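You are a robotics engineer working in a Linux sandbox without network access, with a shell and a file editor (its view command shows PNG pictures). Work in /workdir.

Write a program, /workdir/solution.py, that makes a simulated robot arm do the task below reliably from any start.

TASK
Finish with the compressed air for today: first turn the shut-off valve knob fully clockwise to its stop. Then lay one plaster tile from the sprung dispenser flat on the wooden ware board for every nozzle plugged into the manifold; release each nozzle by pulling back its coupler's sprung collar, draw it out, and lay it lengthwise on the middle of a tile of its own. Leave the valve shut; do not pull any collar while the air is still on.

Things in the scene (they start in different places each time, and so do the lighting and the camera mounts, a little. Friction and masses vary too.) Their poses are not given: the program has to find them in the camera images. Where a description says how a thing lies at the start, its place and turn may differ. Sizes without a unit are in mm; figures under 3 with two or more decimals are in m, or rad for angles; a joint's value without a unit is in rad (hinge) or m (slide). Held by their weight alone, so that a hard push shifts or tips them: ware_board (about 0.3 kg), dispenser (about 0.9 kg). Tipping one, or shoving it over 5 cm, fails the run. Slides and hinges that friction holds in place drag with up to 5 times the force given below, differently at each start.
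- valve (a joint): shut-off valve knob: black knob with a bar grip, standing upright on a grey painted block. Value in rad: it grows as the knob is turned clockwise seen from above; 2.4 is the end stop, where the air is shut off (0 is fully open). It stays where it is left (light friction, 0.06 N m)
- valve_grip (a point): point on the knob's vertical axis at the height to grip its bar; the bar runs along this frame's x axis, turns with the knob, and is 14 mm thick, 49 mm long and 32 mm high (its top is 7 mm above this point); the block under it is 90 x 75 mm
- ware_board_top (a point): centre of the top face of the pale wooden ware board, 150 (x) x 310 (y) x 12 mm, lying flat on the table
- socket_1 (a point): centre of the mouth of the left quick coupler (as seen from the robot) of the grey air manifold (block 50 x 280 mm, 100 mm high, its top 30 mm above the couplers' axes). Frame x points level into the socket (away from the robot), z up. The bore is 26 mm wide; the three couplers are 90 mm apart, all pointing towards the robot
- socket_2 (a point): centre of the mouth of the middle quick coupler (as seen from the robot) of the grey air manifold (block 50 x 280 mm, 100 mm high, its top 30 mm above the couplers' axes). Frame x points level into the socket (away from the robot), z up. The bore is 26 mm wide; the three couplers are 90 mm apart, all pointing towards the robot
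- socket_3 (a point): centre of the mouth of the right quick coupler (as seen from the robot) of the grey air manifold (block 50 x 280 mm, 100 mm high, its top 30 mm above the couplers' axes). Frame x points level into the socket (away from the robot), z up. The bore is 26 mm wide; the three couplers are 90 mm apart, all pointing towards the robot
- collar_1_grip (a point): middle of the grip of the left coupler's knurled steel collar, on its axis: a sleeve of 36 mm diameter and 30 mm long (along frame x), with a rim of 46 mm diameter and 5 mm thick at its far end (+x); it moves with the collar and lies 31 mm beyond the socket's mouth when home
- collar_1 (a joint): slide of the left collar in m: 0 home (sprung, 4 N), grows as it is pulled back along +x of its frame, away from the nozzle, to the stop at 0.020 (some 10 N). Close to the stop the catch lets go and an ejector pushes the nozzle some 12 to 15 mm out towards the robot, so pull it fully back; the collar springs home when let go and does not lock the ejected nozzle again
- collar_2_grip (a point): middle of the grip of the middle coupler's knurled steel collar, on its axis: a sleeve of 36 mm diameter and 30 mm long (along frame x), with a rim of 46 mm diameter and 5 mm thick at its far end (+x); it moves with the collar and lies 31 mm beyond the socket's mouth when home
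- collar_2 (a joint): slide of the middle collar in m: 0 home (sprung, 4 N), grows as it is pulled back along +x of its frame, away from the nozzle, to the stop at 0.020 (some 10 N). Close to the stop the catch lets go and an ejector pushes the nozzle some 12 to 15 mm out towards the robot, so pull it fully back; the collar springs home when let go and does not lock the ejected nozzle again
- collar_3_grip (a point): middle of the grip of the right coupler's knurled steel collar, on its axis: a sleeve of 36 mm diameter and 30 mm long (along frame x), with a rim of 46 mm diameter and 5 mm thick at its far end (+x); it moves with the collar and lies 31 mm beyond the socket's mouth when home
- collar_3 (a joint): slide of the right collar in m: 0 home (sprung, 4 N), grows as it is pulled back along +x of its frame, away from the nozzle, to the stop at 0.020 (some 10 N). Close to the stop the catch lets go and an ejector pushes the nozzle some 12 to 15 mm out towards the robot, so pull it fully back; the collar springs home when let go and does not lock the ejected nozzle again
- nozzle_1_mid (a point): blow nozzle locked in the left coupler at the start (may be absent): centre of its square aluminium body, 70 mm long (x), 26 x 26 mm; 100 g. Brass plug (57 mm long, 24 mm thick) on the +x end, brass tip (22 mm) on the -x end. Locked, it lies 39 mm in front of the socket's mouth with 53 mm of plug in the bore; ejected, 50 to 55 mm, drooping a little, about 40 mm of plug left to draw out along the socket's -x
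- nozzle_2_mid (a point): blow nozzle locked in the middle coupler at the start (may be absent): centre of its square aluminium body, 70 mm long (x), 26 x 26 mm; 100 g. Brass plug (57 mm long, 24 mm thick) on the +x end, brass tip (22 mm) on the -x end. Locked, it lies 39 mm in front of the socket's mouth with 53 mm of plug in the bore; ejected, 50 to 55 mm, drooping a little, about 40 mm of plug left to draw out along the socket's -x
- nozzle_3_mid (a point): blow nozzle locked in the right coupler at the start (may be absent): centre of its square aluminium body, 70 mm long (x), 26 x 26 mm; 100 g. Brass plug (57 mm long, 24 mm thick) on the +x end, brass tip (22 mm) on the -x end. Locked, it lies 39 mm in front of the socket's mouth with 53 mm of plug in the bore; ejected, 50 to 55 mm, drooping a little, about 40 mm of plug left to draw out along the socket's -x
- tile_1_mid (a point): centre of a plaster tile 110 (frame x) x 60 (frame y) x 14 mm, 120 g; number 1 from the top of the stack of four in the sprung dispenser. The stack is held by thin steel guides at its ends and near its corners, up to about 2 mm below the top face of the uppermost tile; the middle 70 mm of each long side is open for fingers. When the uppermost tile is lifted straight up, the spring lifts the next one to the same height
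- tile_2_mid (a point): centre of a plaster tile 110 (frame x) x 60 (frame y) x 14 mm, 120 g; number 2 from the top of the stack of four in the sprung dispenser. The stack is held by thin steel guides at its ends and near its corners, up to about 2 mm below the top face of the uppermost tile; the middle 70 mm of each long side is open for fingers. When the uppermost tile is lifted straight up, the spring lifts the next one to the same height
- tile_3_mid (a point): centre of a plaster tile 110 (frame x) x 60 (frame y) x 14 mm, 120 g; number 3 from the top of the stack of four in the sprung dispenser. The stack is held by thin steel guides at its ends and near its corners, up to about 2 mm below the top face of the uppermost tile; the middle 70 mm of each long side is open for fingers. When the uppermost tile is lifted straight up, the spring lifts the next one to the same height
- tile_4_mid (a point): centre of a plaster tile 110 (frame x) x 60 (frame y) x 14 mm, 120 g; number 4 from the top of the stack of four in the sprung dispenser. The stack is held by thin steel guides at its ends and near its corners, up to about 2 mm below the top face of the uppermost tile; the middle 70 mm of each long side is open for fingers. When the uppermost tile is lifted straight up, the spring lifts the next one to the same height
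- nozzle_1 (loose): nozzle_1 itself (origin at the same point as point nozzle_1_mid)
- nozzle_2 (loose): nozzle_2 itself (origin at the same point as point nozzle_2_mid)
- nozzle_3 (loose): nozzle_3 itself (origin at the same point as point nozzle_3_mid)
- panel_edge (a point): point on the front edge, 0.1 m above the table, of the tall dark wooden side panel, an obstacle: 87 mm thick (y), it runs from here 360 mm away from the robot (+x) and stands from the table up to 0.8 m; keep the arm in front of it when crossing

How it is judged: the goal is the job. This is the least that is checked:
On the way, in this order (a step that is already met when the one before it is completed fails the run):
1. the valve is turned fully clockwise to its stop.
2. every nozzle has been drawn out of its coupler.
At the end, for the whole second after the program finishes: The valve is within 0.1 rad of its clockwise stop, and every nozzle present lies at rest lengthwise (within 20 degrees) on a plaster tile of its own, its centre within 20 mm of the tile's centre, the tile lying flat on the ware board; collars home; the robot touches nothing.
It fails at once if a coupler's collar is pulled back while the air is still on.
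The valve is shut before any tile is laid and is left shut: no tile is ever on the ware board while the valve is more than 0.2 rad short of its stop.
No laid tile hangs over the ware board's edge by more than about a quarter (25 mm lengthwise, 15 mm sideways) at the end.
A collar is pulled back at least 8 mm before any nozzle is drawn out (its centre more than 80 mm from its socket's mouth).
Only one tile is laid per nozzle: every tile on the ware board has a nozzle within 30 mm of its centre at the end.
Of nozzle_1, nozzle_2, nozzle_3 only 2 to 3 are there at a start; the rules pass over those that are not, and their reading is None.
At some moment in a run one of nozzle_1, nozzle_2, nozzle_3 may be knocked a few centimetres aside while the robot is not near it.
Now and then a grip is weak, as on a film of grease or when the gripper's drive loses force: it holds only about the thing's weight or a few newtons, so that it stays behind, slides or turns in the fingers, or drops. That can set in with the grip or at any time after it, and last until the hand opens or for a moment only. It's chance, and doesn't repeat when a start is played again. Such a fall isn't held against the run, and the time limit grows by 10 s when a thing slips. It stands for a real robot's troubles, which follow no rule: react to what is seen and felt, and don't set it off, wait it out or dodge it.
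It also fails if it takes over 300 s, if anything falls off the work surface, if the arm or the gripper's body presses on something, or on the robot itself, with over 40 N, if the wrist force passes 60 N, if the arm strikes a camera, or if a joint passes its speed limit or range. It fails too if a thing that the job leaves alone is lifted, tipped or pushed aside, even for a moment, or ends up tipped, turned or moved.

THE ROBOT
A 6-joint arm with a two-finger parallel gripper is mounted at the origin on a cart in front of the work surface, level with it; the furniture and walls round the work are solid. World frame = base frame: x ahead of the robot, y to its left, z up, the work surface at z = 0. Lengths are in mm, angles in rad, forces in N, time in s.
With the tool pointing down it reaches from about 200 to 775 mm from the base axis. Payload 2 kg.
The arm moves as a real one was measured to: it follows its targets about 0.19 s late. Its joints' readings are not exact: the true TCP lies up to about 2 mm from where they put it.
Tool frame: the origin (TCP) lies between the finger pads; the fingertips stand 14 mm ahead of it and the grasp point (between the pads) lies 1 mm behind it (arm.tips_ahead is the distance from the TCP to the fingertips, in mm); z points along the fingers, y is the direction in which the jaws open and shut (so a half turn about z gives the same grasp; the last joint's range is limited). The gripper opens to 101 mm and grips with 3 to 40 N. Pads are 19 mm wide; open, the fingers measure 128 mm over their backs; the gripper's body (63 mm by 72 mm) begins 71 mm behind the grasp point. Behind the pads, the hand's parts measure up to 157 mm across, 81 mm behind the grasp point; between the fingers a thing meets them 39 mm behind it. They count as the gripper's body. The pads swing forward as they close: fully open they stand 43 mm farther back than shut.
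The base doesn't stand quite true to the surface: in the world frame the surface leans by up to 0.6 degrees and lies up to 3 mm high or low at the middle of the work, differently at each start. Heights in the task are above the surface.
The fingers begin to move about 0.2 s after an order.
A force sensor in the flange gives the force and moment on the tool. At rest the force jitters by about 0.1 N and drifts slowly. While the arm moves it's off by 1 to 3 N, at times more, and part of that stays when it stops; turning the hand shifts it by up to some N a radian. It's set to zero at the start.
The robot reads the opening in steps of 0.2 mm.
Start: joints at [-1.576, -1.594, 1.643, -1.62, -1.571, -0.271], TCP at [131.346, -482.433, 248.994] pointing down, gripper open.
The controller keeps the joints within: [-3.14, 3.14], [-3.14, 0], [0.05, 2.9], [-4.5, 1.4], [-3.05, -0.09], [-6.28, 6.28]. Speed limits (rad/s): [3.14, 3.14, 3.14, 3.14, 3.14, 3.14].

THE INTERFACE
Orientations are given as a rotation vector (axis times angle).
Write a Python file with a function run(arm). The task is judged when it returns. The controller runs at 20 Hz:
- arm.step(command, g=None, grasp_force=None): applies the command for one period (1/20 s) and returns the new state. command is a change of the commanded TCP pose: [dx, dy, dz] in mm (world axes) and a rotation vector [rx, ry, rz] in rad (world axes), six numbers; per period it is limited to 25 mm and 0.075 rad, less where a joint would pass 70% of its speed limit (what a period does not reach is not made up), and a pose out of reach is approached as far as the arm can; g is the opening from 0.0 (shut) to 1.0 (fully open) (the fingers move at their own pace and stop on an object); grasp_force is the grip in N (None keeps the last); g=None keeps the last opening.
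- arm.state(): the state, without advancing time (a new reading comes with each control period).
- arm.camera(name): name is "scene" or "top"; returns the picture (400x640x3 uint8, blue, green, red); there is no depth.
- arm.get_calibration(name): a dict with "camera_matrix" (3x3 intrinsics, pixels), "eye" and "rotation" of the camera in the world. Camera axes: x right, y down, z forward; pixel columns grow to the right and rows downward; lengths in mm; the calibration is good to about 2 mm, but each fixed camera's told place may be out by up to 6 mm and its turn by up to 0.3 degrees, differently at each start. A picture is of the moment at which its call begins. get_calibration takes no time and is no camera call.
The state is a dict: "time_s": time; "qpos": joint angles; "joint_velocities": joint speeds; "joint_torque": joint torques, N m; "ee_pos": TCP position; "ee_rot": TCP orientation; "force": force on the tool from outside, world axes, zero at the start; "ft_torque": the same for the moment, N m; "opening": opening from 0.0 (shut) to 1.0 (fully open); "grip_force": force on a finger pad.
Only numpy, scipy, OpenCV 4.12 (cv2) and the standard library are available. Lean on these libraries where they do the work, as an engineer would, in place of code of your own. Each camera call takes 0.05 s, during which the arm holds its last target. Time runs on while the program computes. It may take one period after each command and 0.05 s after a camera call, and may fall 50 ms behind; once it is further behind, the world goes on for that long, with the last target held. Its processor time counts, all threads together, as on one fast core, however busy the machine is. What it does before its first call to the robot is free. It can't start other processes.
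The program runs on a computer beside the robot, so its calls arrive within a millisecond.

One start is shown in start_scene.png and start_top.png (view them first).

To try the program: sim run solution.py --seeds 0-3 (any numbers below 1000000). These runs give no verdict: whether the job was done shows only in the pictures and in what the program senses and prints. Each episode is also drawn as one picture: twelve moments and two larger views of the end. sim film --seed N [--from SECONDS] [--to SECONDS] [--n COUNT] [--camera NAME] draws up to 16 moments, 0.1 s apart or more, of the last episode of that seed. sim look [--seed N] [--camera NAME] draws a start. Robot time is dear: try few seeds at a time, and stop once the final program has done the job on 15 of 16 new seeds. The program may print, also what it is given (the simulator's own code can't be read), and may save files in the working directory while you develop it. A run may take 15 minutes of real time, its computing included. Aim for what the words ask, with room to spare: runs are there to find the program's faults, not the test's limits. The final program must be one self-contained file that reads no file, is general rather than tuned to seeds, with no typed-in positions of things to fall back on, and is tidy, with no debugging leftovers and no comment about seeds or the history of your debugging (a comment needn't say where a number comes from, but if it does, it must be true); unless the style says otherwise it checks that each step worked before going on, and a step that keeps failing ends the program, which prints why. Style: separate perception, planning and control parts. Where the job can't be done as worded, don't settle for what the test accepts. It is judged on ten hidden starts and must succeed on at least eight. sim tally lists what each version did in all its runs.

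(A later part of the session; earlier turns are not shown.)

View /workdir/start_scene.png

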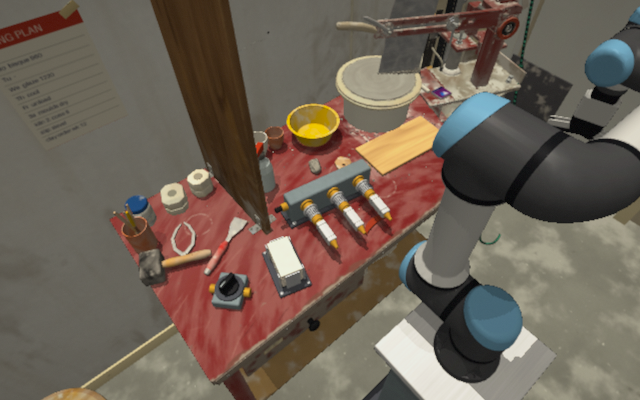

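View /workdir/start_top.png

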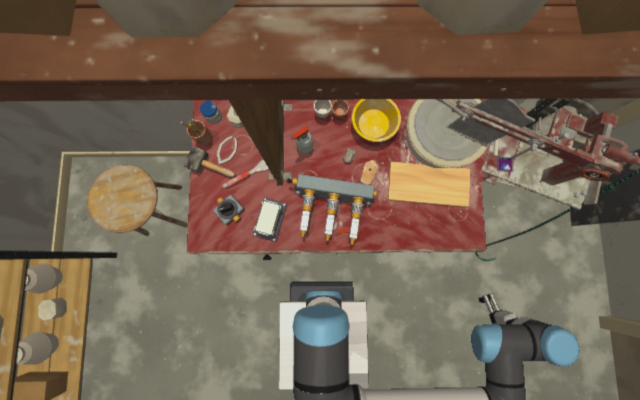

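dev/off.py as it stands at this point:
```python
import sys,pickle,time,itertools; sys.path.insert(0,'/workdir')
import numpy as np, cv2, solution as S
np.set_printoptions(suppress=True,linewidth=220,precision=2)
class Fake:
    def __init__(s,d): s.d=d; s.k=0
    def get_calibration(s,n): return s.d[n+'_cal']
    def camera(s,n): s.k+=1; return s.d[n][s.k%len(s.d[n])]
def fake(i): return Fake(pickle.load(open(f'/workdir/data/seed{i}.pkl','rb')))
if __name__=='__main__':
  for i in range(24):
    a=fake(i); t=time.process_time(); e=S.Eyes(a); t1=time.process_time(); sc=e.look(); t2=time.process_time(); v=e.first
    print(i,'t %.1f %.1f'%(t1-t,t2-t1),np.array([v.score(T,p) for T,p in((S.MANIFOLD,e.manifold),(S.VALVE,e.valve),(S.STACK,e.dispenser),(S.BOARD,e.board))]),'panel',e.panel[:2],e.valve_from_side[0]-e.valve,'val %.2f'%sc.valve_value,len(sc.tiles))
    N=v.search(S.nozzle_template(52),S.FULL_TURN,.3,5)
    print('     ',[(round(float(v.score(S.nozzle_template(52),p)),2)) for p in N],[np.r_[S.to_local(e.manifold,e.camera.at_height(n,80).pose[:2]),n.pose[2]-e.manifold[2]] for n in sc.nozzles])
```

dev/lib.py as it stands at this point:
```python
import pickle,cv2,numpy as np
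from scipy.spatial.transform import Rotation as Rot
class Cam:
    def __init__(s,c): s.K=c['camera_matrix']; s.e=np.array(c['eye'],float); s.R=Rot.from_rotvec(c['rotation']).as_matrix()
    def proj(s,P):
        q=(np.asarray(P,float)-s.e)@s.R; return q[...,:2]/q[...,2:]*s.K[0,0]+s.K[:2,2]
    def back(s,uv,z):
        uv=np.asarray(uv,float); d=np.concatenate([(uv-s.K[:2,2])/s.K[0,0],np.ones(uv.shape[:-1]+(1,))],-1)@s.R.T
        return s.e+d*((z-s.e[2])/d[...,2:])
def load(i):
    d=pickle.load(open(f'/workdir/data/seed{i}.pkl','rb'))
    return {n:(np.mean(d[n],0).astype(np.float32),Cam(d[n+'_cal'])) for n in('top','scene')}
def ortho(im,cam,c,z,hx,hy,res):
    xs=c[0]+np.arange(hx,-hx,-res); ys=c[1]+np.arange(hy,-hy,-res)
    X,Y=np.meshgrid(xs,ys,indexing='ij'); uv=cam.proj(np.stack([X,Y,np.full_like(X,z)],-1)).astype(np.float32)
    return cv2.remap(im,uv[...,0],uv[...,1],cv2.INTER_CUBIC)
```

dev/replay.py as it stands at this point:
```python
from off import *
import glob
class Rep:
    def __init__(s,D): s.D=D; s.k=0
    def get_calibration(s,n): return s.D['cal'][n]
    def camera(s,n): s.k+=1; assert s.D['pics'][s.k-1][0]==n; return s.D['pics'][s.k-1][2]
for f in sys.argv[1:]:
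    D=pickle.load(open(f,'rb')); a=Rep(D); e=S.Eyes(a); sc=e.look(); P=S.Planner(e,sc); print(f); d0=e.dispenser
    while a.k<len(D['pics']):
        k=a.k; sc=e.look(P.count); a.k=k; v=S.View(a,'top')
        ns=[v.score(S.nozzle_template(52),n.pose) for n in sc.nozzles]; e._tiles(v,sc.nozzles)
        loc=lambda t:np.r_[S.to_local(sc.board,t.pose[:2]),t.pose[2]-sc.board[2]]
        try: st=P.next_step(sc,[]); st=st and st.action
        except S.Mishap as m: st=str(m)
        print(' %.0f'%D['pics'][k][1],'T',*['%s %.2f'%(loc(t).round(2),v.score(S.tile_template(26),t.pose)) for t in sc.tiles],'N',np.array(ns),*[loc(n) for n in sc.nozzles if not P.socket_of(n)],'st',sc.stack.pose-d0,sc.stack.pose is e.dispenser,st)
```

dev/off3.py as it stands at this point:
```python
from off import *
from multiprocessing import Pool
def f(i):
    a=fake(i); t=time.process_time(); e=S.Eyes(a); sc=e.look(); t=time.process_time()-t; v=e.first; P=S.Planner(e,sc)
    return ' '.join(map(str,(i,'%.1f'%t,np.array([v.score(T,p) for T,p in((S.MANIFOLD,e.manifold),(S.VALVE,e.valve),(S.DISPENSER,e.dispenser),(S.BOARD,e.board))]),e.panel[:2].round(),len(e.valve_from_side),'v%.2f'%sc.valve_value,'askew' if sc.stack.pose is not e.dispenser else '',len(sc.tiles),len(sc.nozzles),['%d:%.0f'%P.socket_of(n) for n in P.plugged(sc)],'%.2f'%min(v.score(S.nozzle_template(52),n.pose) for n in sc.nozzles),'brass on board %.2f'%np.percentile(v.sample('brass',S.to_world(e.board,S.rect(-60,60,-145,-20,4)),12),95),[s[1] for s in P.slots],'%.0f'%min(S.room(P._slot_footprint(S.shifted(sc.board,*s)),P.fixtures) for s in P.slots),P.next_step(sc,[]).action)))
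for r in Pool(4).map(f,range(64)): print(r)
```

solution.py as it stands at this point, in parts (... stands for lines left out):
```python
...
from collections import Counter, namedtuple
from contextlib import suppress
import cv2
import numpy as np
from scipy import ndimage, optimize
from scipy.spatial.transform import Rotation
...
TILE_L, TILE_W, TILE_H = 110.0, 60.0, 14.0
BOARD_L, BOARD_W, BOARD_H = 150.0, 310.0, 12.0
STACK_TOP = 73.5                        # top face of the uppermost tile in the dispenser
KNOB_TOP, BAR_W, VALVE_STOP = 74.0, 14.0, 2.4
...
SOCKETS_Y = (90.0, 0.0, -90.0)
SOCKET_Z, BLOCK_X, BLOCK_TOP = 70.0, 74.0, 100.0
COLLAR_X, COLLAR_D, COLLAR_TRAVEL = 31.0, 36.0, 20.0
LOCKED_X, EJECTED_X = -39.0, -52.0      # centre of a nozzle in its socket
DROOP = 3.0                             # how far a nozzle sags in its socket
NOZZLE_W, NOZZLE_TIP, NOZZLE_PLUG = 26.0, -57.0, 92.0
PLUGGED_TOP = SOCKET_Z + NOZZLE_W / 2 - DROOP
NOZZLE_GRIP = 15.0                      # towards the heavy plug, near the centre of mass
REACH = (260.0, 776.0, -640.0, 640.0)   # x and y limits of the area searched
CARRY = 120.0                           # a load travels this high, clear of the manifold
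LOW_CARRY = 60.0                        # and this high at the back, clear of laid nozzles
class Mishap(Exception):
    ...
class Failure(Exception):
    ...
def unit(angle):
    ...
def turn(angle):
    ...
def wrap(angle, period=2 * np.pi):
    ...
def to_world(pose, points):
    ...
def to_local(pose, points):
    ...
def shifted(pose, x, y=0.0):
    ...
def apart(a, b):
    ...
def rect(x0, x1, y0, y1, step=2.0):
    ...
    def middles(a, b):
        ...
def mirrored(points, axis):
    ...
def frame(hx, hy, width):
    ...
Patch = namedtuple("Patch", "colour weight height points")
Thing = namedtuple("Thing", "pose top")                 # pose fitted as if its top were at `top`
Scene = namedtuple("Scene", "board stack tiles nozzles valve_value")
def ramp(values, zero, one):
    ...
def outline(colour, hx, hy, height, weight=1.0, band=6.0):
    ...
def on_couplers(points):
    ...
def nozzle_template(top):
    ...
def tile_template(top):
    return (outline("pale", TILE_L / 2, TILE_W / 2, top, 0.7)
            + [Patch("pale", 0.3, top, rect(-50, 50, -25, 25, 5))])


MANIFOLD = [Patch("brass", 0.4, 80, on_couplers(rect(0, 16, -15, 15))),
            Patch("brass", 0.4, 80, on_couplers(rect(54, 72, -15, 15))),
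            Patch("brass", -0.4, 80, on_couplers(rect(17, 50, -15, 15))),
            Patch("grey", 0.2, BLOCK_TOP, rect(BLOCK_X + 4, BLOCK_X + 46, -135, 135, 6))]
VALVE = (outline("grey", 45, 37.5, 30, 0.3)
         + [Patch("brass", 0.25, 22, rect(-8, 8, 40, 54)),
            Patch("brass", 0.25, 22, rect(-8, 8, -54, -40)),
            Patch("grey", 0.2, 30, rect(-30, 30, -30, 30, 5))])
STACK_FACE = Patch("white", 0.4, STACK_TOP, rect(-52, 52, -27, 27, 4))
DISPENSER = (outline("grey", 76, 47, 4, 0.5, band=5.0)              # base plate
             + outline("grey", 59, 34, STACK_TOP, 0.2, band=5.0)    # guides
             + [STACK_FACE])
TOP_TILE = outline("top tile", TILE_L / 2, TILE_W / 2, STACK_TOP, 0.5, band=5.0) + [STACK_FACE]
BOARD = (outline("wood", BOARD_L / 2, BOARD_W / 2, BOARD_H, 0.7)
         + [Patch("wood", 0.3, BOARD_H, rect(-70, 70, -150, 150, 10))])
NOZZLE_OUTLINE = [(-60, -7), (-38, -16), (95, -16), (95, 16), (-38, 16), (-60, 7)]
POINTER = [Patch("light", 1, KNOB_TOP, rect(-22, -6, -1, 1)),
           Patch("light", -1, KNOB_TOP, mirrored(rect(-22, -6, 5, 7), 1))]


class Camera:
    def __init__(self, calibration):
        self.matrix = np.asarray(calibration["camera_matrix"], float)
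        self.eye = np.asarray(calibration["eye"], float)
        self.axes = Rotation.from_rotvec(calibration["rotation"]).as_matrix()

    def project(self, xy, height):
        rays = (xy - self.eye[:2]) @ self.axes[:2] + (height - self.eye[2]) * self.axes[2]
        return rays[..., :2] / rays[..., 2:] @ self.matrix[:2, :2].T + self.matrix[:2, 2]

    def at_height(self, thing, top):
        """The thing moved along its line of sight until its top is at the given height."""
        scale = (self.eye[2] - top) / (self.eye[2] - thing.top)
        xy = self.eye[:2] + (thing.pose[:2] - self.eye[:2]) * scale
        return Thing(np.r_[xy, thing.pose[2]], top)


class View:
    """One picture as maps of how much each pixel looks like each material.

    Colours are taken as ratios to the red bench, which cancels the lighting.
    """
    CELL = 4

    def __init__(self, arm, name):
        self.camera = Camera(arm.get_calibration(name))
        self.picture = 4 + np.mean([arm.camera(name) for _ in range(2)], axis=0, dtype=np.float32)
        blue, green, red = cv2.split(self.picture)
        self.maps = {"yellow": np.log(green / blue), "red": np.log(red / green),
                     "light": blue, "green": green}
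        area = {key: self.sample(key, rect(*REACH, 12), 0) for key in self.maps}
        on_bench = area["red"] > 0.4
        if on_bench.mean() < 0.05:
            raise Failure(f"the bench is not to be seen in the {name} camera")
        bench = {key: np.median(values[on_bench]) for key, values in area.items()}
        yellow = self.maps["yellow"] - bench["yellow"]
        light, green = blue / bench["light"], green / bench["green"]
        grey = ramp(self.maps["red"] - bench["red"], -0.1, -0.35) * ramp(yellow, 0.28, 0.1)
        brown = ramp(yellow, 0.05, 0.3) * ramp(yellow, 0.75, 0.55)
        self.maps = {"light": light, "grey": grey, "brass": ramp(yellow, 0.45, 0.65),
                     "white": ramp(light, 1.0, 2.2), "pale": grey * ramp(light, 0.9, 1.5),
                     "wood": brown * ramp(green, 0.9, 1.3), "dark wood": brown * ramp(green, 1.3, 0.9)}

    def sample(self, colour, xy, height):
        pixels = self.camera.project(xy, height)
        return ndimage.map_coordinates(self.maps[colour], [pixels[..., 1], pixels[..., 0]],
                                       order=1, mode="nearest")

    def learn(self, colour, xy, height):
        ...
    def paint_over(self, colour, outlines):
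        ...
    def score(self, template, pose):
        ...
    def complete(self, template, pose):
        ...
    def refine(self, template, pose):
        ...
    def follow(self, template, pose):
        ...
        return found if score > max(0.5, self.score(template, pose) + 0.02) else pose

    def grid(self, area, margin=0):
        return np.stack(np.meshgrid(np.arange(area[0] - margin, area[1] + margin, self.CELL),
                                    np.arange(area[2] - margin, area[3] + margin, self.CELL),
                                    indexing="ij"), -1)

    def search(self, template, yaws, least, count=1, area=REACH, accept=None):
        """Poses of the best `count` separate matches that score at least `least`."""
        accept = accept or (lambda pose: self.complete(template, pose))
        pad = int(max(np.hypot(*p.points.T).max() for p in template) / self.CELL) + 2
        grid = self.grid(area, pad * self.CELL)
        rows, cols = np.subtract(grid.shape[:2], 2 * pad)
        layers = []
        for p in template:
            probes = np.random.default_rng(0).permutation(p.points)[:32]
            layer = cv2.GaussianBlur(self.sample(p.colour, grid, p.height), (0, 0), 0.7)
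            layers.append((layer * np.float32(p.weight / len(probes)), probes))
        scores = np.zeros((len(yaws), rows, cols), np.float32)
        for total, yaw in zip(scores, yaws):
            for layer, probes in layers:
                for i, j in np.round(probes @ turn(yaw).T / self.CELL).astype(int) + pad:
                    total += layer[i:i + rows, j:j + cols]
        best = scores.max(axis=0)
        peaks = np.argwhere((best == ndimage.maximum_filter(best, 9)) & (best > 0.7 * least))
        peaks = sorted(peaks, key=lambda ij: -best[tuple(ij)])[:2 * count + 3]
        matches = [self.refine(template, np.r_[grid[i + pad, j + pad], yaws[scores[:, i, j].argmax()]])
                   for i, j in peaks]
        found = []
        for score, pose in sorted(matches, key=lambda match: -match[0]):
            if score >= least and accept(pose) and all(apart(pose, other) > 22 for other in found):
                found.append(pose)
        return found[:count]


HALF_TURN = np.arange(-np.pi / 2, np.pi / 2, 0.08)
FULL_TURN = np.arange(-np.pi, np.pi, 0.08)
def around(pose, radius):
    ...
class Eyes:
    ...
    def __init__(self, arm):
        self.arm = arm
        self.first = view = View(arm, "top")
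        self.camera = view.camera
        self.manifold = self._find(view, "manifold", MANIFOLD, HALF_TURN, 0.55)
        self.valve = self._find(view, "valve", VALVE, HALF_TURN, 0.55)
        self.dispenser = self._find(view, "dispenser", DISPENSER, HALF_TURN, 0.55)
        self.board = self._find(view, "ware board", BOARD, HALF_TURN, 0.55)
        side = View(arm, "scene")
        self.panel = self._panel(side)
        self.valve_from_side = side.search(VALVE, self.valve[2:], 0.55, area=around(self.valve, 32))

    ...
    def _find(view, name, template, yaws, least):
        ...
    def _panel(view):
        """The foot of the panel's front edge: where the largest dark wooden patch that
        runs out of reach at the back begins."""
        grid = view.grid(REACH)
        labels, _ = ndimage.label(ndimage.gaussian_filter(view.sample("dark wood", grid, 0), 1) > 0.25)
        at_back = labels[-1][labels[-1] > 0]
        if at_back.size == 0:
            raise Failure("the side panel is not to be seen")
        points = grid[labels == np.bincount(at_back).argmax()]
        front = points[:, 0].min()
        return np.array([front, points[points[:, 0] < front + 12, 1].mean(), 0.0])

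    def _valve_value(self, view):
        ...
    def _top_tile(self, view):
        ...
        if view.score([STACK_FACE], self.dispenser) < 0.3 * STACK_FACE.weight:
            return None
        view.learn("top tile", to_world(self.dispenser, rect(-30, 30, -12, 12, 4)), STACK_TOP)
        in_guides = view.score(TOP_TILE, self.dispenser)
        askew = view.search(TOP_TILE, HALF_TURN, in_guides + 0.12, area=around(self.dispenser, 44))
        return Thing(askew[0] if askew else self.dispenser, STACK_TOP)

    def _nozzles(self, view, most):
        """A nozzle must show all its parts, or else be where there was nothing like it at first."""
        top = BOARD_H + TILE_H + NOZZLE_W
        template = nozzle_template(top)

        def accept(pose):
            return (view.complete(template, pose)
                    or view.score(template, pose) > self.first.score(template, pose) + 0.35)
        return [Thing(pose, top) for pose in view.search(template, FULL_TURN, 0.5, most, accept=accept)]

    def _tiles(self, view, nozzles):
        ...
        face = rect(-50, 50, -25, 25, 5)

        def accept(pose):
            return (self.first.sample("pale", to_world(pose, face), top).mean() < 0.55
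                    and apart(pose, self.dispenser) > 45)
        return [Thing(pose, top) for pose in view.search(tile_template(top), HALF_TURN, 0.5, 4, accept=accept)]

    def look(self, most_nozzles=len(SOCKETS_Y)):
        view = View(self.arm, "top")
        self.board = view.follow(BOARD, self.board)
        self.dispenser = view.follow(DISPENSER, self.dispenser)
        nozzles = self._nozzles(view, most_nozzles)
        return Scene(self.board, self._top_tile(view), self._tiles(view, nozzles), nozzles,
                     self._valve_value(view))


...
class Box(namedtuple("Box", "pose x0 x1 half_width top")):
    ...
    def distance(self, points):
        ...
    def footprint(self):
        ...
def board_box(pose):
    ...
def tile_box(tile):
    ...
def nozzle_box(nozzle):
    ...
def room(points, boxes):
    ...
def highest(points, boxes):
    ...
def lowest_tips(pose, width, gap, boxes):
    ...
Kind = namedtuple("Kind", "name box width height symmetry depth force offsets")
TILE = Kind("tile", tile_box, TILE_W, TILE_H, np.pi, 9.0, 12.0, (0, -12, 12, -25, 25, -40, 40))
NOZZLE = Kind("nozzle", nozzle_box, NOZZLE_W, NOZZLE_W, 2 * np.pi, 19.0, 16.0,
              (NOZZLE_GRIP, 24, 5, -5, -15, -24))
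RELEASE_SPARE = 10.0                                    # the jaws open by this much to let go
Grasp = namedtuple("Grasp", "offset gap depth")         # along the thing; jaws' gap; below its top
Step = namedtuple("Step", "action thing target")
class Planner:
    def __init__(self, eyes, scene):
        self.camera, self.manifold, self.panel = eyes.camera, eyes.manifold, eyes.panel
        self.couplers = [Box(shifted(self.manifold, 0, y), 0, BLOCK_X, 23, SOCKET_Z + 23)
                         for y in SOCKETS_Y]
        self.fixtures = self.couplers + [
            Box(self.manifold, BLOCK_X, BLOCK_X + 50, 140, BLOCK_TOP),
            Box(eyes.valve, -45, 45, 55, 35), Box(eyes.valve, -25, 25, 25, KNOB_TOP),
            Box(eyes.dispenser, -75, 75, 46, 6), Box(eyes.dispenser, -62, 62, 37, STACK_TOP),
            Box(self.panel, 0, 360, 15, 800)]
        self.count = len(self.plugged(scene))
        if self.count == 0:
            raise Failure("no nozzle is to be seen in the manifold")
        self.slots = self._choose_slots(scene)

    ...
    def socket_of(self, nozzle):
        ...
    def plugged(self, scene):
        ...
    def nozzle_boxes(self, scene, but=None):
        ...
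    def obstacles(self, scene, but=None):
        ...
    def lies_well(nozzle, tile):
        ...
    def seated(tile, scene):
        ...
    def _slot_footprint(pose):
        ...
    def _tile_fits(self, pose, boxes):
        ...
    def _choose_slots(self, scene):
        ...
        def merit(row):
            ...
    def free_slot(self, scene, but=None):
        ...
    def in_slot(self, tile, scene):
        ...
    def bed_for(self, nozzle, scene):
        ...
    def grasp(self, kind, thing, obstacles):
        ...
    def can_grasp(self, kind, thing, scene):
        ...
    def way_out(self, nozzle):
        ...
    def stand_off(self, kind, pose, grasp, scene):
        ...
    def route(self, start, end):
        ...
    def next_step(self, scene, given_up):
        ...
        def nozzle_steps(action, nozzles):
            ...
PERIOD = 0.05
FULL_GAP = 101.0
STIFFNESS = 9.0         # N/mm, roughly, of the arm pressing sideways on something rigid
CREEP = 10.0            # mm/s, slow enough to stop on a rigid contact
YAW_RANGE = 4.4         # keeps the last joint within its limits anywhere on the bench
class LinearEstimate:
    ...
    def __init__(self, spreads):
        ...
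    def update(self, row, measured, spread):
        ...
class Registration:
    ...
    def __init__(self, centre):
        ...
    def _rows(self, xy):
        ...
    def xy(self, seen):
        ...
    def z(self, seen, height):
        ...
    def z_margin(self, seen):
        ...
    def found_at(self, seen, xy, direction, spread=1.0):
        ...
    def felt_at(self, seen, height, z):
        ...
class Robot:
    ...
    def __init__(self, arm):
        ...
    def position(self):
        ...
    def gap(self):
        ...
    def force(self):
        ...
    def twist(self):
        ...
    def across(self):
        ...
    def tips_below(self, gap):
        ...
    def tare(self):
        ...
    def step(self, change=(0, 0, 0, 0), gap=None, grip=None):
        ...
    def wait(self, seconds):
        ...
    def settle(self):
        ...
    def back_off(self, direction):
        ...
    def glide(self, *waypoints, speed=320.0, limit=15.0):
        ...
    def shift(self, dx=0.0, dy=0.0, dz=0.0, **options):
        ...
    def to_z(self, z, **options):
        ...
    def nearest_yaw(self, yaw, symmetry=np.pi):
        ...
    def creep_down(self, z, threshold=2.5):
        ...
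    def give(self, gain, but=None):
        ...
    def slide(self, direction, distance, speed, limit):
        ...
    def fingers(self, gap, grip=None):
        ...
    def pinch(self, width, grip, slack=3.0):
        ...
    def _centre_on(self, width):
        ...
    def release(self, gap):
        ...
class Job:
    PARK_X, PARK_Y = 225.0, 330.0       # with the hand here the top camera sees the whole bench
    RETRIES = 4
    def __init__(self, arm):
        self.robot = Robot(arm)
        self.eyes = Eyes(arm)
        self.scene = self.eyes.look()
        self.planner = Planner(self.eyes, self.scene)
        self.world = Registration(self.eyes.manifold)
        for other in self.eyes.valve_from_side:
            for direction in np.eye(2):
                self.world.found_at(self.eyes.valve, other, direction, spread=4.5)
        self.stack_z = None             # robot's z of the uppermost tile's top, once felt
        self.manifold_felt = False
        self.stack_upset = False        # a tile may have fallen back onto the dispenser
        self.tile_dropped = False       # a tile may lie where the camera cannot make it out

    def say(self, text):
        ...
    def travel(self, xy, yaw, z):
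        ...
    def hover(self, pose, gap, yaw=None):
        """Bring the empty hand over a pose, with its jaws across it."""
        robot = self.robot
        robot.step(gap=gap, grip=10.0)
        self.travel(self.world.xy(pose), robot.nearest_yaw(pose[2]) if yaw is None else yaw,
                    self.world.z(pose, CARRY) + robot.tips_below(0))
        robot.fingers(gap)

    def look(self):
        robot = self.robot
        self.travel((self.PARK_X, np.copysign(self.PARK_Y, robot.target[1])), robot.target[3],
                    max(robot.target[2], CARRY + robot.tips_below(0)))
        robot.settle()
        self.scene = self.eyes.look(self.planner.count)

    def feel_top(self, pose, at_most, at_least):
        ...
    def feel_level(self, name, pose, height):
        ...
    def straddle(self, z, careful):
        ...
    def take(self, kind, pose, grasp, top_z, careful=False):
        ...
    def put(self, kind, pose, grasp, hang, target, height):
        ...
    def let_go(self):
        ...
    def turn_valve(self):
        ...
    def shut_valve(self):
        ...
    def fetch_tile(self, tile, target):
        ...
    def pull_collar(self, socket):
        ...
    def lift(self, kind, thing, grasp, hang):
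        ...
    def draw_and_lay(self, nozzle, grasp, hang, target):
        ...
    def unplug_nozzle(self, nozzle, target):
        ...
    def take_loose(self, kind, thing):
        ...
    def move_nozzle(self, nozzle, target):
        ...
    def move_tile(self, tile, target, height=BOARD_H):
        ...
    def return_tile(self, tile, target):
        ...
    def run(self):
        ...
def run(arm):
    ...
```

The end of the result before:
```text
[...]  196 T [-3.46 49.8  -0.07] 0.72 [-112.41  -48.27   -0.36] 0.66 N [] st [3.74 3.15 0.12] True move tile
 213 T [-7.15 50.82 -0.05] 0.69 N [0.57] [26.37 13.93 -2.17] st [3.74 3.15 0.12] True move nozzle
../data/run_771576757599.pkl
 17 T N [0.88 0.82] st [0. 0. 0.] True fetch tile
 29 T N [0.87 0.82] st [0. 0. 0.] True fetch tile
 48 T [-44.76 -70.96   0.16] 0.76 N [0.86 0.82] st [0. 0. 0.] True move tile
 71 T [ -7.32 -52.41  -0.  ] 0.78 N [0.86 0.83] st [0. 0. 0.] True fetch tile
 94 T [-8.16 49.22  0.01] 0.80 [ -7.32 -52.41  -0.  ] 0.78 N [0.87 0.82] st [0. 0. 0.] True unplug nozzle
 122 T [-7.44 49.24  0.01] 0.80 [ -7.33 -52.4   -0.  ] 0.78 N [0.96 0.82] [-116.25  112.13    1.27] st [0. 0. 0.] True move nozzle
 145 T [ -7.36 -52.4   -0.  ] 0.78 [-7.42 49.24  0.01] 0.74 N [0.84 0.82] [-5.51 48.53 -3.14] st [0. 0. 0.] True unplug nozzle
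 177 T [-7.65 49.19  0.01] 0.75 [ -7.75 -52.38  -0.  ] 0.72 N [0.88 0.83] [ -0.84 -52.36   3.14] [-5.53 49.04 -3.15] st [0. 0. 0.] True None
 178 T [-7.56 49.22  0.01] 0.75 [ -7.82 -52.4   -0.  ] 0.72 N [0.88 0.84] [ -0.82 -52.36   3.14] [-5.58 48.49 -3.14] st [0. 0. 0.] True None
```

```bash
cd /workdir/dev; python3 - <<'E'
from off import *
from lib import ortho,Cam
a=fake(41); e=S.Eyes(a); v=e.first; cam=Cam(a.d['top_cal'])
o=lambda m,c=cam:ortho(m,c,(540,0),60,170,250,.7)
f=np.dstack([v.maps['white'],v.maps['pale'],v.maps['brass']]).astype(np.float32)
r1=np.hstack([o(a.d['top'][0]),np.uint8(np.clip(o(f),0,1)*255)])
T=S.nozzle_template(80)
for y in (90,0):
    p=S.shifted(e.manifold,-40,y); print([round(v.sample(q.colour,S.to_world(p,q.points),q.height).mean(),2) for q in T],v.score(T,p))
im=v.picture; yel=np.log(im[...,1]/im[...,0]); v.maps['y']=yel
for y in (90,0,-90): print(v.sample('y',S.to_world(S.shifted(e.manifold,0,y),np.c_[np.arange(-100,20,4),np.zeros(30)]),76))
a=fake(43); v=S.View(a,'scene'); c=Cam(a.d['scene_cal']); o=lambda m:ortho(m,c,(640,120),0,170,250,.7)
r2=np.hstack([o(a.d['scene'][0]),cv2.cvtColor(np.uint8(np.clip(o(v.maps['dark wood'].astype(np.float32)),0,1)*255),8)])
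cv2.imwrite('/tmp/a.png',np.vstack([r1,r2]))
E
```

View /tmp/a.png

```text
[np.float32(1.0), np.float32(0.94), np.float32(0.37), np.float32(0.43), np.float32(0.15), np.float32(0.0), np.float32(0.0)] 0.65962994
[np.float32(1.0), np.float32(0.95), np.float32(0.56), np.float32(0.6), np.float32(0.2), np.float32(0.0), np.float32(0.0)] 0.77531385
[0.27 0.58 0.72 0.72 0.74 0.67 0.31 0.08 0.03 0.04 0.04 0.03 0.03 0.03 0.03 0.03 0.03 0.03 0.03 0.03 0.03 0.04 0.04 0.06 0.22 0.67 0.77 0.8  0.75 0.57]
[0.28 0.61 0.77 0.79 0.8  0.71 0.36 0.08 0.03 0.03 0.03 0.03 0.03 0.03 0.03 0.03 0.03 0.03 0.03 0.03 0.03 0.03 0.03 0.06 0.27 0.73 0.84 0.88 0.83 0.54]
[0.11 0.1  0.11 0.12 0.11 0.11 0.12 0.12 0.12 0.11 0.1  0.1  0.1  0.1  0.12 0.11 0.11 0.12 0.11 0.12 0.13 0.12 0.1  0.19 0.43 0.7  0.85 0.88 0.8  0.45]
```

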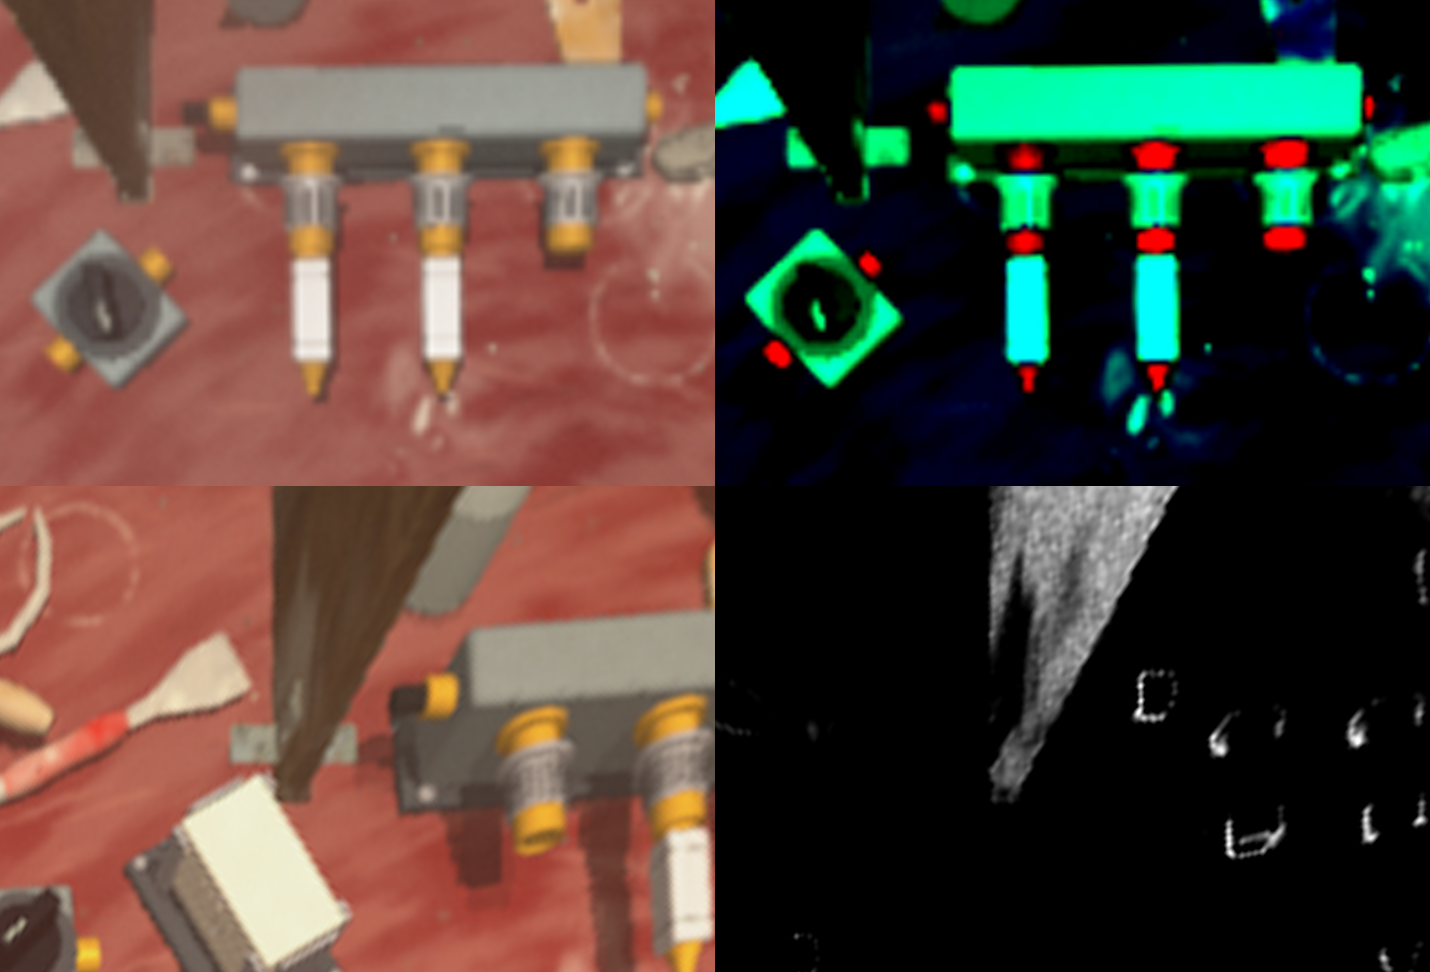

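```bash
cd /workdir; python3 - <<'E'
s=open('solution.py').read()
def rep(a,b):
    global s
    assert s.count(a)==1,(s.count(a),a); s=s.replace(a,b)
def between(a,b,new):
    global s
    i=s.index(a); j=s.index(b,i); s=s[:i]+new+s[j:]
between('        self.maps = {"light": light','    def sample(','''        self.maps = {"light": light, "yellow": yellow, "grey": grey,
                     "white": ramp(light, 1.0, 2.2), "pale": grey * ramp(light, 0.9, 1.5),
                     "wood": brown * ramp(green, 0.9, 1.3), "dark wood": brown * ramp(green, 1.3, 0.9)}
        wooden = points[self.sample("wood", points, 0) > 0.7]
        if len(wooden) == 0:
            raise Failure(f"the ware board is not to be seen in the {name} camera")
        wood = np.percentile(self.sample("yellow", wooden, 0), 75)
        self.maps["brass"] = ramp(yellow, wood + 0.05, wood + 0.22)

''')
rep('''        area = {key: self.sample(key, rect(*REACH, 12), 0) for key in self.maps}''','''        points = rect(*REACH, 12)
        area = {key: self.sample(key, points, 0) for key in self.maps}''')
rep("Colours are taken as ratios to the red bench, which cancels the lighting.","Colours are taken as ratios to the red bench, which cancels the lighting; brass is\n    what is yellower than the ware board.")
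rep('''area=REACH, accept=None):
        """Poses of the best `count` separate matches that score at least `least`."""''','''area=REACH, accept=None, hints=()):
        """Poses of the best `count` separate matches that score at least `least`.

        A grid search over the area proposes poses; these and the hints are refined.
        """''')
between("        peaks = sorted(peaks","        found = []",'''        peaks = sorted(peaks, key=lambda ij: -best[tuple(ij)])[:3 * count + 2]
        starts = [np.r_[grid[i + pad, j + pad], yaws[scores[:, i, j].argmax()]] for i, j in peaks]
        matches = [self.refine(template, pose) for pose in (*starts, *hints)]
''')
rep("NOZZLE_OUTLINE = [","PLUGGED_BODY = [Patch(\"pale\", 1, PLUGGED_TOP, rect(-30, 30, -9, 9))]\nNOZZLE_OUTLINE = [")
rep('''        side = View(arm, "scene")
''','''        places = (shifted(self.manifold, LOCKED_X, y) for y in SOCKETS_Y)
        self.plugged = [pose for pose in places if view.score(PLUGGED_BODY, pose) > 0.7]
        if not self.plugged:
            raise Failure("no nozzle is to be seen in the manifold")
        side = View(arm, "scene")
''')
rep('''        self.count = len(self.plugged(scene))
        if self.count == 0:
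            raise Failure("no nozzle is to be seen in the manifold")
''','''        self.count = len(eyes.plugged)
''')
rep("def _nozzles(self, view, most):","def _nozzles(self, view):")
rep('''        return [Thing(pose, top) for pose in view.search(template, FULL_TURN, 0.5, most, accept=accept)]''','''        poses = view.search(template, FULL_TURN, 0.5, len(self.plugged), accept=accept, hints=self.plugged)
        return [Thing(pose, top) for pose in poses]''')
rep("def look(self, most_nozzles=len(SOCKETS_Y)):","def look(self):"); rep("self._nozzles(view, most_nozzles)","self._nozzles(view)"); rep("self.eyes.look(self.planner.count)","self.eyes.look()")
rep("grid, 0), 1) > 0.25)","grid, 0), 1) > 0.14)")
open('solution.py','w').write(s)
E
cd dev; sed -i 's/e.look(P.count)/e.look()/' replay.py; sed -i "s/len(sc.tiles),len(sc.nozzles)/len(sc.tiles),len(sc.nozzles)==P.count==len(P.plugged(sc)),np.array([v.score(S.PLUGGED_BODY,S.shifted(e.manifold,-39,y)) for y in S.SOCKETS_Y])/; s/'brass on board /'bob /" off3.py; export OMP_NUM_THREADS=1 OPENBLAS_NUM_THREADS=1; python3 off3.py | cut -c1-150;  for f in ../data/run_*.pkl; do python3 replay.py $f > /tmp/rep_$(basename $f).txt & [ $(jobs -r | wc -l) -ge 4 ] && wait -n; done; wait; cat /tmp/rep_run_834565968520*; for f in /tmp/rep_run*; do head -1 $f; tail -1 $f | cut -c1-220; done
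```

```text
0 2.4 [0.91 0.84 0.8  0.81] [588. 160.] 1 v0.52  0 True [1. 1. 1.] ['2:-41', '1:-40', '0:-41'] 0.90 bob 0.00 [-102, 0, 102] 108 fetch tile
1 2.3 [0.85 0.83 0.8  0.82] [588. 166.] 1 v0.64  0 True [1. 1. 0.] ['1:-40', '0:-41'] 0.82 bob 0.00 [-52, 50] 100 fetch tile
2 2.3 [0.89 0.86 0.79 0.8 ] [580. 172.] 1 v0.62  0 True [1. 0. 1.] ['2:-41', '0:-41'] 0.85 bob 0.00 [-52, 50] 109 fetch tile
3 2.0 [0.87 0.85 0.79 0.78] [588. 163.] 1 v0.62  0 True [0. 1. 1.] ['2:-41', '1:-41'] 0.85 bob 0.00 [-52, 50] 102 fetch tile
4 1.8 [0.9  0.85 0.78 0.81] [588. 163.] 1 v0.14  0 True [0.09 1.   1.  ] ['2:-41', '1:-40'] 0.89 bob 0.00 [-52, 50] 78 fetch tile
5 1.8 [0.91 0.9  0.72 0.81] [592. 162.] 1 v0.50  0 True [1. 1. 1.] ['2:-40', '1:-40', '0:-40'] 0.90 bob 0.00 [-102, 0, 102] 71 fetch tile
6 1.7 [0.86 0.8  0.78 0.78] [596. 164.] 1 v0.34  0 True [1. 1. 1.] ['2:-40', '1:-41', '0:-41'] 0.84 bob 0.00 [-102, 0, 102] 71 fetch tile
7 1.9 [0.91 0.87 0.8  0.79] [584. 165.] 1 v0.74  0 True [1. 0. 1.] ['2:-40', '0:-41'] 0.87 bob 0.00 [-112, -10] 25 fetch tile
8 2.1 [0.88 0.9  0.73 0.8 ] [596. 160.] 1 v0.62  0 True [0. 1. 1.] ['2:-42', '1:-41'] 0.87 bob 0.00 [-52, 50] 126 fetch tile
9 2.4 [0.89 0.88 0.71 0.79] [584. 167.] 1 v0.70  0 True [1. 1. 1.] ['2:-41', '1:-40', '0:-41'] 0.85 bob 0.00 [-114, -28, 58] 26 fetch tile
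10 1.9 [0.88 0.82 0.83 0.82] [592. 165.] 1 v0.76  0 True [1.   1.   0.01] ['1:-40', '0:-41'] 0.85 bob 0.00 [-52, 50] 130 fetch tile
11 2.2 [0.88 0.87 0.77 0.8 ] [580. 164.] 1 v0.58  0 True [1. 1. 1.] ['2:-40', '1:-40', '0:-39'] 0.84 bob 0.00 [-102, 0, 102] 70 fetch tile
12 2.5 [0.89 0.85 0.79 0.82] [588. 160.] 1 v0.80  0 True [1. 1. 1.] ['2:-41', '1:-41', '0:-41'] 0.86 bob 0.00 [-102, 0, 102] 72 fetch tile
13 2.2 [0.84 0.84 0.77 0.79] [584. 163.] 1 v0.22  0 True [0. 1. 1.] ['2:-41', '1:-42'] 0.85 bob 0.00 [-52, 50] 79 fetch tile
14 1.6 [0.91 0.84 0.78 0.81] [588. 168.] 1 v0.20  0 True [0. 1. 1.] ['2:-41', '1:-41'] 0.89 bob 0.00 [-52, 50] 193 fetch tile
15 2.1 [0.89 0.89 0.76 0.81] [584. 162.] 1 v0.28  0 True [1.   0.04 1.  ] ['2:-41', '0:-40'] 0.88 bob 0.00 [-52, 50] 122 fetch tile
16 2.3 [0.91 0.88 0.78 0.78] [588. 168.] 1 v0.28  0 True [1. 0. 1.] ['2:-41', '0:-42'] 0.88 bob 0.00 [-52, 50] 147 fetch tile
17 2.4 [0.88 0.87 0.74 0.82] [592. 167.] 1 v0.60  0 True [1.   0.03 1.  ] ['2:-41', '0:-40'] 0.86 bob 0.00 [-52, 50] 83 fetch tile
18 1.7 [0.88 0.88 0.78 0.82] [592. 161.] 1 v0.68  0 True [1. 0. 1.] ['2:-40', '0:-41'] 0.88 bob 0.00 [-52, 50] 164 fetch tile
19 2.3 [0.88 0.87 0.71 0.84] [580. 165.] 1 v0.48  0 True [1. 1. 1.] ['2:-41', '1:-41', '0:-41'] 0.85 bob 0.00 [-102, 0, 102] 84 fetch tile
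20 2.0 [0.85 0.85 0.76 0.73] [592. 156.] 1 v0.16  0 True [1. 0. 1.] ['2:-40', '0:-41'] 0.84 bob 0.00 [-52, 50] 118 fetch tile
21 2.4 [0.87 0.86 0.72 0.8 ] [592. 162.] 1 v0.30  0 True [1. 1. 1.] ['2:-41', '1:-41', '0:-41'] 0.85 bob 0.00 [-102, 0, 102] 85 fetch tile
22 2.4 [0.91 0.89 0.74 0.81] [ 736. -203.] 1 v0.28  0 True [1. 1. 1.] ['2:-41', '1:-40', '0:-40'] 0.89 bob 0.00 [-102, 0, 102] 131 fetch tile
23 2.1 [0.86 0.84 0.75 0.73] [588. 160.] 1 v0.70  0 True [1. 1. 1.] ['2:-42', '1:-42', '0:-42'] 0.85 bob 0.00 [-102, 0, 102] 19 fetch tile
24 2.5 [0.82 0.87 0.79 0.82] [588. 164.] 1 v0.34  0 True [1. 1. 1.] ['2:-41', '1:-41', '0:-41'] 0.82 bob 0.00 [-102, 0, 102] 79 fetch tile
25 2.3 [0.86 0.85 0.78 0.79] [576. 159.] 1 v0.82  0 True [1.   0.05 1.  ] ['2:-41', '0:-41'] 0.86 bob 0.00 [-52, 50] 147 fetch tile
26 2.1 [0.84 0.85 0.74 0.81] [580. 173.] 1 v0.78  0 True [0. 1. 1.] ['2:-41', '1:-41'] 0.84 bob 0.00 [-52, 50] 109 fetch tile
27 1.9 [0.89 0.84 0.77 0.81] [588. 167.] 1 v0.36  0 True [1. 0. 1.] ['2:-40', '0:-41'] 0.87 bob 0.00 [-52, 50] 90 fetch tile
28 2.2 [0.87 0.83 0.82 0.81] [584. 169.] 1 v0.56  0 True [1. 1. 1.] ['2:-41', '1:-43', '0:-42'] 0.83 bob 0.00 [-102, 0, 102] 68 fetch tile
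29 2.3 [0.89 0.88 0.77 0.81] [592. 157.] 1 v0.52  0 True [1.   0.13 1.  ] ['2:-41', '0:-40'] 0.88 bob 0.00 [-52, 50] 102 fetch tile
30 2.2 [0.84 0.84 0.71 0.84] [588. 164.] 1 v0.68  0 True [1.   1.   0.01] ['1:-41', '0:-40'] 0.81 bob 0.00 [-52, 50] 119 fetch tile
31 1.9 [0.86 0.82 0.79 0.77] [ 752. -204.] 1 v0.48  0 True [1. 1. 1.] ['2:-42', '1:-41', '0:-42'] 0.83 bob 0.00 [-90, 0, 90] 51 fetch tile
32 2.0 [0.88 0.88 0.75 0.82] [584. 161.] 1 v0.32  0 True [1. 0. 1.] ['2:-41', '0:-42'] 0.87 bob 0.00 [-52, 50] 99 fetch tile
33 1.9 [0.9  0.85 0.8  0.81] [588. 157.] 1 v0.16  0 True [1. 1. 1.] ['2:-41', '1:-40', '0:-41'] 0.86 bob 0.00 [-102, 0, 102] 97 fetch tile
34 2.2 [0.85 0.88 0.79 0.8 ] [ 744. -203.] 1 v0.30  0 True [1. 1. 1.] ['2:-40', '1:-40', '0:-41'] 0.81 bob 0.00 [-102, 0, 102] 46 fetch tile
35 2.5 [0.84 0.87 0.73 0.82] [588. 153.] 1 v0.64  0 True [1. 1. 1.] ['2:-41', '1:-41', '0:-41'] 0.82 bob 0.00 [-102, 0, 102] 90 fetch tile
36 2.1 [0.85 0.85 0.78 0.8 ] [588. 165.] 1 v0.60  0 True [0. 1. 1.] ['2:-41', '1:-41'] 0.81 bob 0.00 [-52, 50] 147 fetch tile
37 1.9 [0.87 0.84 0.8  0.78] [592. 163.] 1 v0.94  0 True [0. 1. 1.] ['2:-41', '1:-41'] 0.80 bob 0.00 [-52, 50] 105 fetch tile
38 2.3 [0.87 0.88 0.76 0.72] [584. 158.] 1 v0.50  0 True [1. 1. 1.] ['2:-41', '1:-41', '0:-41'] 0.86 bob 0.00 [-116, -26, 64] 18 fetch tile
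39 2.1 [0.88 0.87 0.71 0.81] [596. 158.] 1 v0.86  0 True [1. 1. 1.] ['2:-40', '1:-40', '0:-41'] 0.87 bob 0.00 [-102, 0, 102] 48 fetch tile
40 1.9 [0.89 0.87 0.75 0.81] [592. 169.] 1 v0.82  0 True [1.   1.   0.01] ['1:-41', '0:-40'] 0.84 bob 0.00 [-52, 50] 136 fetch tile
41 2.1 [0.78 0.82 0.77 0.78] [588. 159.] 1 v0.54  0 True [1. 1. 0.] ['1:-42', '0:-42'] 0.76 bob 0.00 [-52, 50] 190 fetch tile
42 2.4 [0.82 0.81 0.77 0.74] [592. 159.] 1 v0.18  0 True [1. 1. 1.] ['2:-42', '1:-42', '0:-41'] 0.80 bob 0.00 [-108, -22, 64] 41 fetch tile
43 2.2 [0.88 0.86 0.79 0.77] [596. 164.] 1 v0.86  0 True [0. 1. 1.] ['2:-42', '1:-41'] 0.83 bob 0.00 [-52, 50] 129 fetch tile
44 2.2 [0.87 0.82 0.82 0.8 ] [592. 162.] 1 v0.84  0 True [0. 1. 1.] ['2:-40', '1:-40'] 0.84 bob 0.00 [-52, 50] 150 fetch tile
45 2.0 [0.85 0.85 0.81 0.77] [588. 169.] 1 v0.82  0 True [1. 1. 1.] ['2:-40', '1:-41', '0:-42'] 0.81 bob 0.00 [-102, 0, 102] 102 fetch tile
46 1.8 [0.87 0.89 0.79 0.78] [584. 162.] 1 v0.36  0 True [1. 1. 1.] ['2:-41', '1:-40', '0:-41'] 0.85 bob 0.00 [-102, 0, 102] 74 fetch tile
47 2.5 [0.87 0.85 0.79 0.77] [588. 163.] 1 v0.88  0 True [1. 1. 1.] ['2:-42', '1:-42', '0:-41'] 0.86 bob 0.00 [-102, 0, 102] 96 fetch tile
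48 2.3 [0.86 0.87 0.78 0.77] [584. 161.] 1 v0.60  0 True [1. 1. 1.] ['2:-41', '1:-40', '0:-41'] 0.83 bob 0.00 [-104, -2, 100] 17 fetch tile
49 1.5 [0.85 0.88 0.8  0.82] [588. 168.] 1 v0.82  0 True [0. 1. 1.] ['2:-41', '1:-41'] 0.86 bob 0.00 [-52, 50] 144 fetch tile
50 2.0 [0.85 0.83 0.79 0.82] [ 748. -233.] 1 v0.40  0 True [1.   0.31 1.  ] ['2:-41', '0:-40'] 0.82 bob 0.00 [-52, 50] 130 fetch tile
51 2.2 [0.9  0.88 0.81 0.8 ] [580. 162.] 1 v0.50  0 True [1.   1.   0.02] ['1:-40', '0:-42'] 0.88 bob 0.00 [-52, 50] 132 fetch tile
52 2.5 [0.86 0.84 0.82 0.8 ] [588. 158.] 1 v0.44  0 True [1. 1. 1.] ['2:-40', '1:-40', '0:-40'] 0.84 bob 0.00 [-102, 0, 102] 80 fetch tile
53 2.4 [0.9  0.88 0.73 0.78] [592. 170.] 1 v0.74  0 True [1. 0. 1.] ['2:-42', '0:-40'] 0.87 bob 0.00 [-76, 26] 43 fetch tile
54 1.7 [0.82 0.86 0.72 0.81] [584. 156.] 1 v0.92  0 True [1.   0.14 1.  ] ['2:-41', '0:-41'] 0.78 bob 0.00 [-52, 50] 122 fetch tile
55 1.7 [0.91 0.86 0.8  0.82] [ 744. -193.] 1 v0.72  0 True [0. 1. 1.] ['2:-40', '1:-42'] 0.89 bob 0.00 [-52, 50] 135 fetch tile
56 2.3 [0.9  0.88 0.79 0.77] [592. 163.] 1 v0.36  0 True [1. 1. 1.] ['2:-40', '1:-40', '0:-41'] 0.88 bob 0.00 [-102, 0, 102] 121 fetch tile
57 1.9 [0.89 0.9  0.79 0.82] [580. 159.] 1 v0.36  0 True [1. 1. 1.] ['2:-40', '1:-41', '0:-41'] 0.87 bob 0.00 [-102, 0, 102] 86 fetch tile
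58 1.8 [0.8  0.85 0.69 0.82] [584. 160.] 1 v0.82  0 True [1. 1. 0.] ['1:-40', '0:-40'] 0.82 bob 0.00 [-52, 50] 154 fetch tile
59 1.7 [0.86 0.85 0.8  0.79] [584. 163.] 1 v0.32  0 True [1. 1. 1.] ['2:-41', '1:-41', '0:-40'] 0.82 bob 0.00 [-102, 0, 102] 83 fetch tile
60 2.4 [0.83 0.81 0.77 0.8 ] [ 744. -215.] 1 v0.34  0 True [1.   1.   0.01] ['1:-40', '0:-40'] 0.79 bob 0.00 [-52, 50] 155 fetch tile
61 2.6 [0.83 0.86 0.76 0.83] [ 744. -204.] 1 v0.76  0 True [1. 1. 1.] ['2:-41', '1:-40', '0:-41'] 0.83 bob 0.00 [-102, 0, 102] 80 fetch tile
62 2.1 [0.9  0.89 0.7  0.82] [588. 161.] 1 v0.50  0 True [1. 1. 1.] ['2:-41', '1:-41', '0:-41'] 0.88 bob 0.00 [-102, 0, 102] 84 fetch tile
63 1.6 [0.87 0.87 0.79 0.77] [592. 159.] 1 v0.22  0 True [1. 1. 1.] ['2:-42', '1:-41', '0:-41'] 0.83 bob 0.00 [-102, 0, 102] 74 fetch tile
../data/run_834565968520.pkl
 18 T N [0.87 0.84] st [0. 0. 0.] True fetch tile
 28 T N [0.86 0.84] st [0. 0. 0.] True fetch tile
 35 T N [0.86 0.84] st [0. 0. 0.] True fetch tile
 42 T N [0.86 0.84] st [-0.34 -1.4  -0.01] True fetch tile
 58 T [ -7.82 -55.54  -0.  ] 0.70 N [0.86 0.84] st [-0.34 -1.4  -0.01] True fetch tile
 69 T [-25.86 602.35  -0.84] 0.73 [ -7.8  -55.59  -0.01] 0.71 N [0.86 0.84] st [-1.8  -4.51 -0.01] False move tile
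 100 T [-3.41 49.89 -0.07] 0.73 [ -7.74 -55.87  -0.  ] 0.69 N [0.86 0.84] st [3.74 3.15 0.12] True unplug nozzle
 139 T [-3.56 49.9  -0.07] 0.73 N [0.83 0.66] [ 12.4  -61.09   0.  ] st [3.74 3.15 0.12] True move nozzle
 171 T [-3.42 49.77 -0.07] 0.71 N [0.71] [ -1.38 -70.99   0.05] st [3.74 3.15 0.12] True move nozzle
 196 T [-3.46 49.8  -0.07] 0.72 [-112.41  -48.27   -0.36] 0.66 N [0.67 0.62] [   2.46 -119.74    0.05] [ 14.23 -42.99   0.14] st [3.74 3.15 0.12] True move nozzle
 213 T [-7.14 50.79 -0.05] 0.69 N [0.7  0.67] [26.54 14.71 -2.18] [   2.94 -130.79    0.09] st [3.74 3.15 0.12] True move nozzle
../data/run_134429013510.pkl
 136 T [-11.72  65.22   0.02] 0.75 [-12.5  -17.64   0.02] 0.74 [ -12.06 -101.51   -0.01] 0.73 N [0.98 0.95 0.92] [ -13.3  -101.44   -0.  ] [-12.43  66.03   0.03] [-13.78 -17.12   0.02] st [0. 0. 0.] True None
../data/run_148207524497.pkl
 107 T [-6.66 49.1   0.01] 0.75 [ -6.77 -53.73  -0.01] 0.71 N [0.98 0.94] [ -2.24 -55.29   0.01] [-5.86 48.64  0.01] st [0. 0. 0.] True None
../data/run_235575011108.pkl
 144 T [ -5.67 101.53   0.  ] 0.75 [-4.54 -0.61  0.01] 0.74 [  -4.46 -103.12    0.  ] 0.72 N [0.93 0.89 0.88] [ 0.1  -0.91  0.01] [  -4.42 -105.37    0.01] [ -5.12 100.66   0.  ] st [0. 0. 0.] True None
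../data/run_29919644680.pkl
 228 T [-6.38 50.2   0.02] 0.73 [ -5.88 -48.81  -0.  ] 0.72 N [0.94 0.92] [ -5.01 -48.73  -0.01] [-7.27 50.79  0.02] st [0. 0. 0.] True None
../data/run_721295785373.pkl
 162 T [-15.53  49.21   0.02] 0.75 [-15.69 -52.     0.01] 0.73 [ 14.51 271.82   0.23] 0.71 N [0.98 0.95] [-11.66  49.06  -3.14] [ -8.84 -50.86  -3.13] st [0. 0. 0.] True None
../data/run_771576757599.pkl
 178 T [-7.56 49.22  0.01] 0.74 [ -7.57 -52.39  -0.  ] 0.73 N [0.9  0.87] [ -0.65 -52.46   3.14] [-4.99 48.5   3.14] st [0. 0. 0.] True None
../data/run_793944347495.pkl
 100 T [ -2.25 -47.83   0.01] 0.77 [-2.44 53.38  0.01] 0.75 N [0.86 0.83] [-3.95 55.77 -0.01] [ -3.04 -45.6    0.02] st [0. 0. 0.] True None
../data/run_834565968520.pkl
 213 T [-7.14 50.79 -0.05] 0.69 N [0.7  0.67] [26.54 14.71 -2.18] [   2.94 -130.79    0.09] st [3.74 3.15 0.12] True move nozzle
../data/run_864821291860.pkl
 126 T [ -7.85 -49.35  -0.  ] 0.74 [-8.46 52.33 -0.01] 0.74 N [1.01 0.99] [ -6.41 -49.63   0.  ] [-8.14 52.61 -0.02] st [0. 0. 0.] True None
../data/run_93131736292.pkl
 125 T [-14.67  50.02   0.03] 0.73 [-14.12 -32.71  -0.01] 0.71 [ -14.83 -116.4    -0.02] 0.71 N [0.99 0.95 0.91] [-16.55 -34.84   0.03] [ -18.16 -117.41   -0.01] [-17.87  49.33   0.02] st [0. 0. 0.] True None
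../data/run_935658706494.pkl
 172 T [-13.95  50.16   0.01] 0.75 [-13.98 -52.14   0.01] 0.75 N [0.96 0.95] [-13.73  51.    -0.02] [-13.21 -52.18   0.01] st [0. 0. 0.] True None
```

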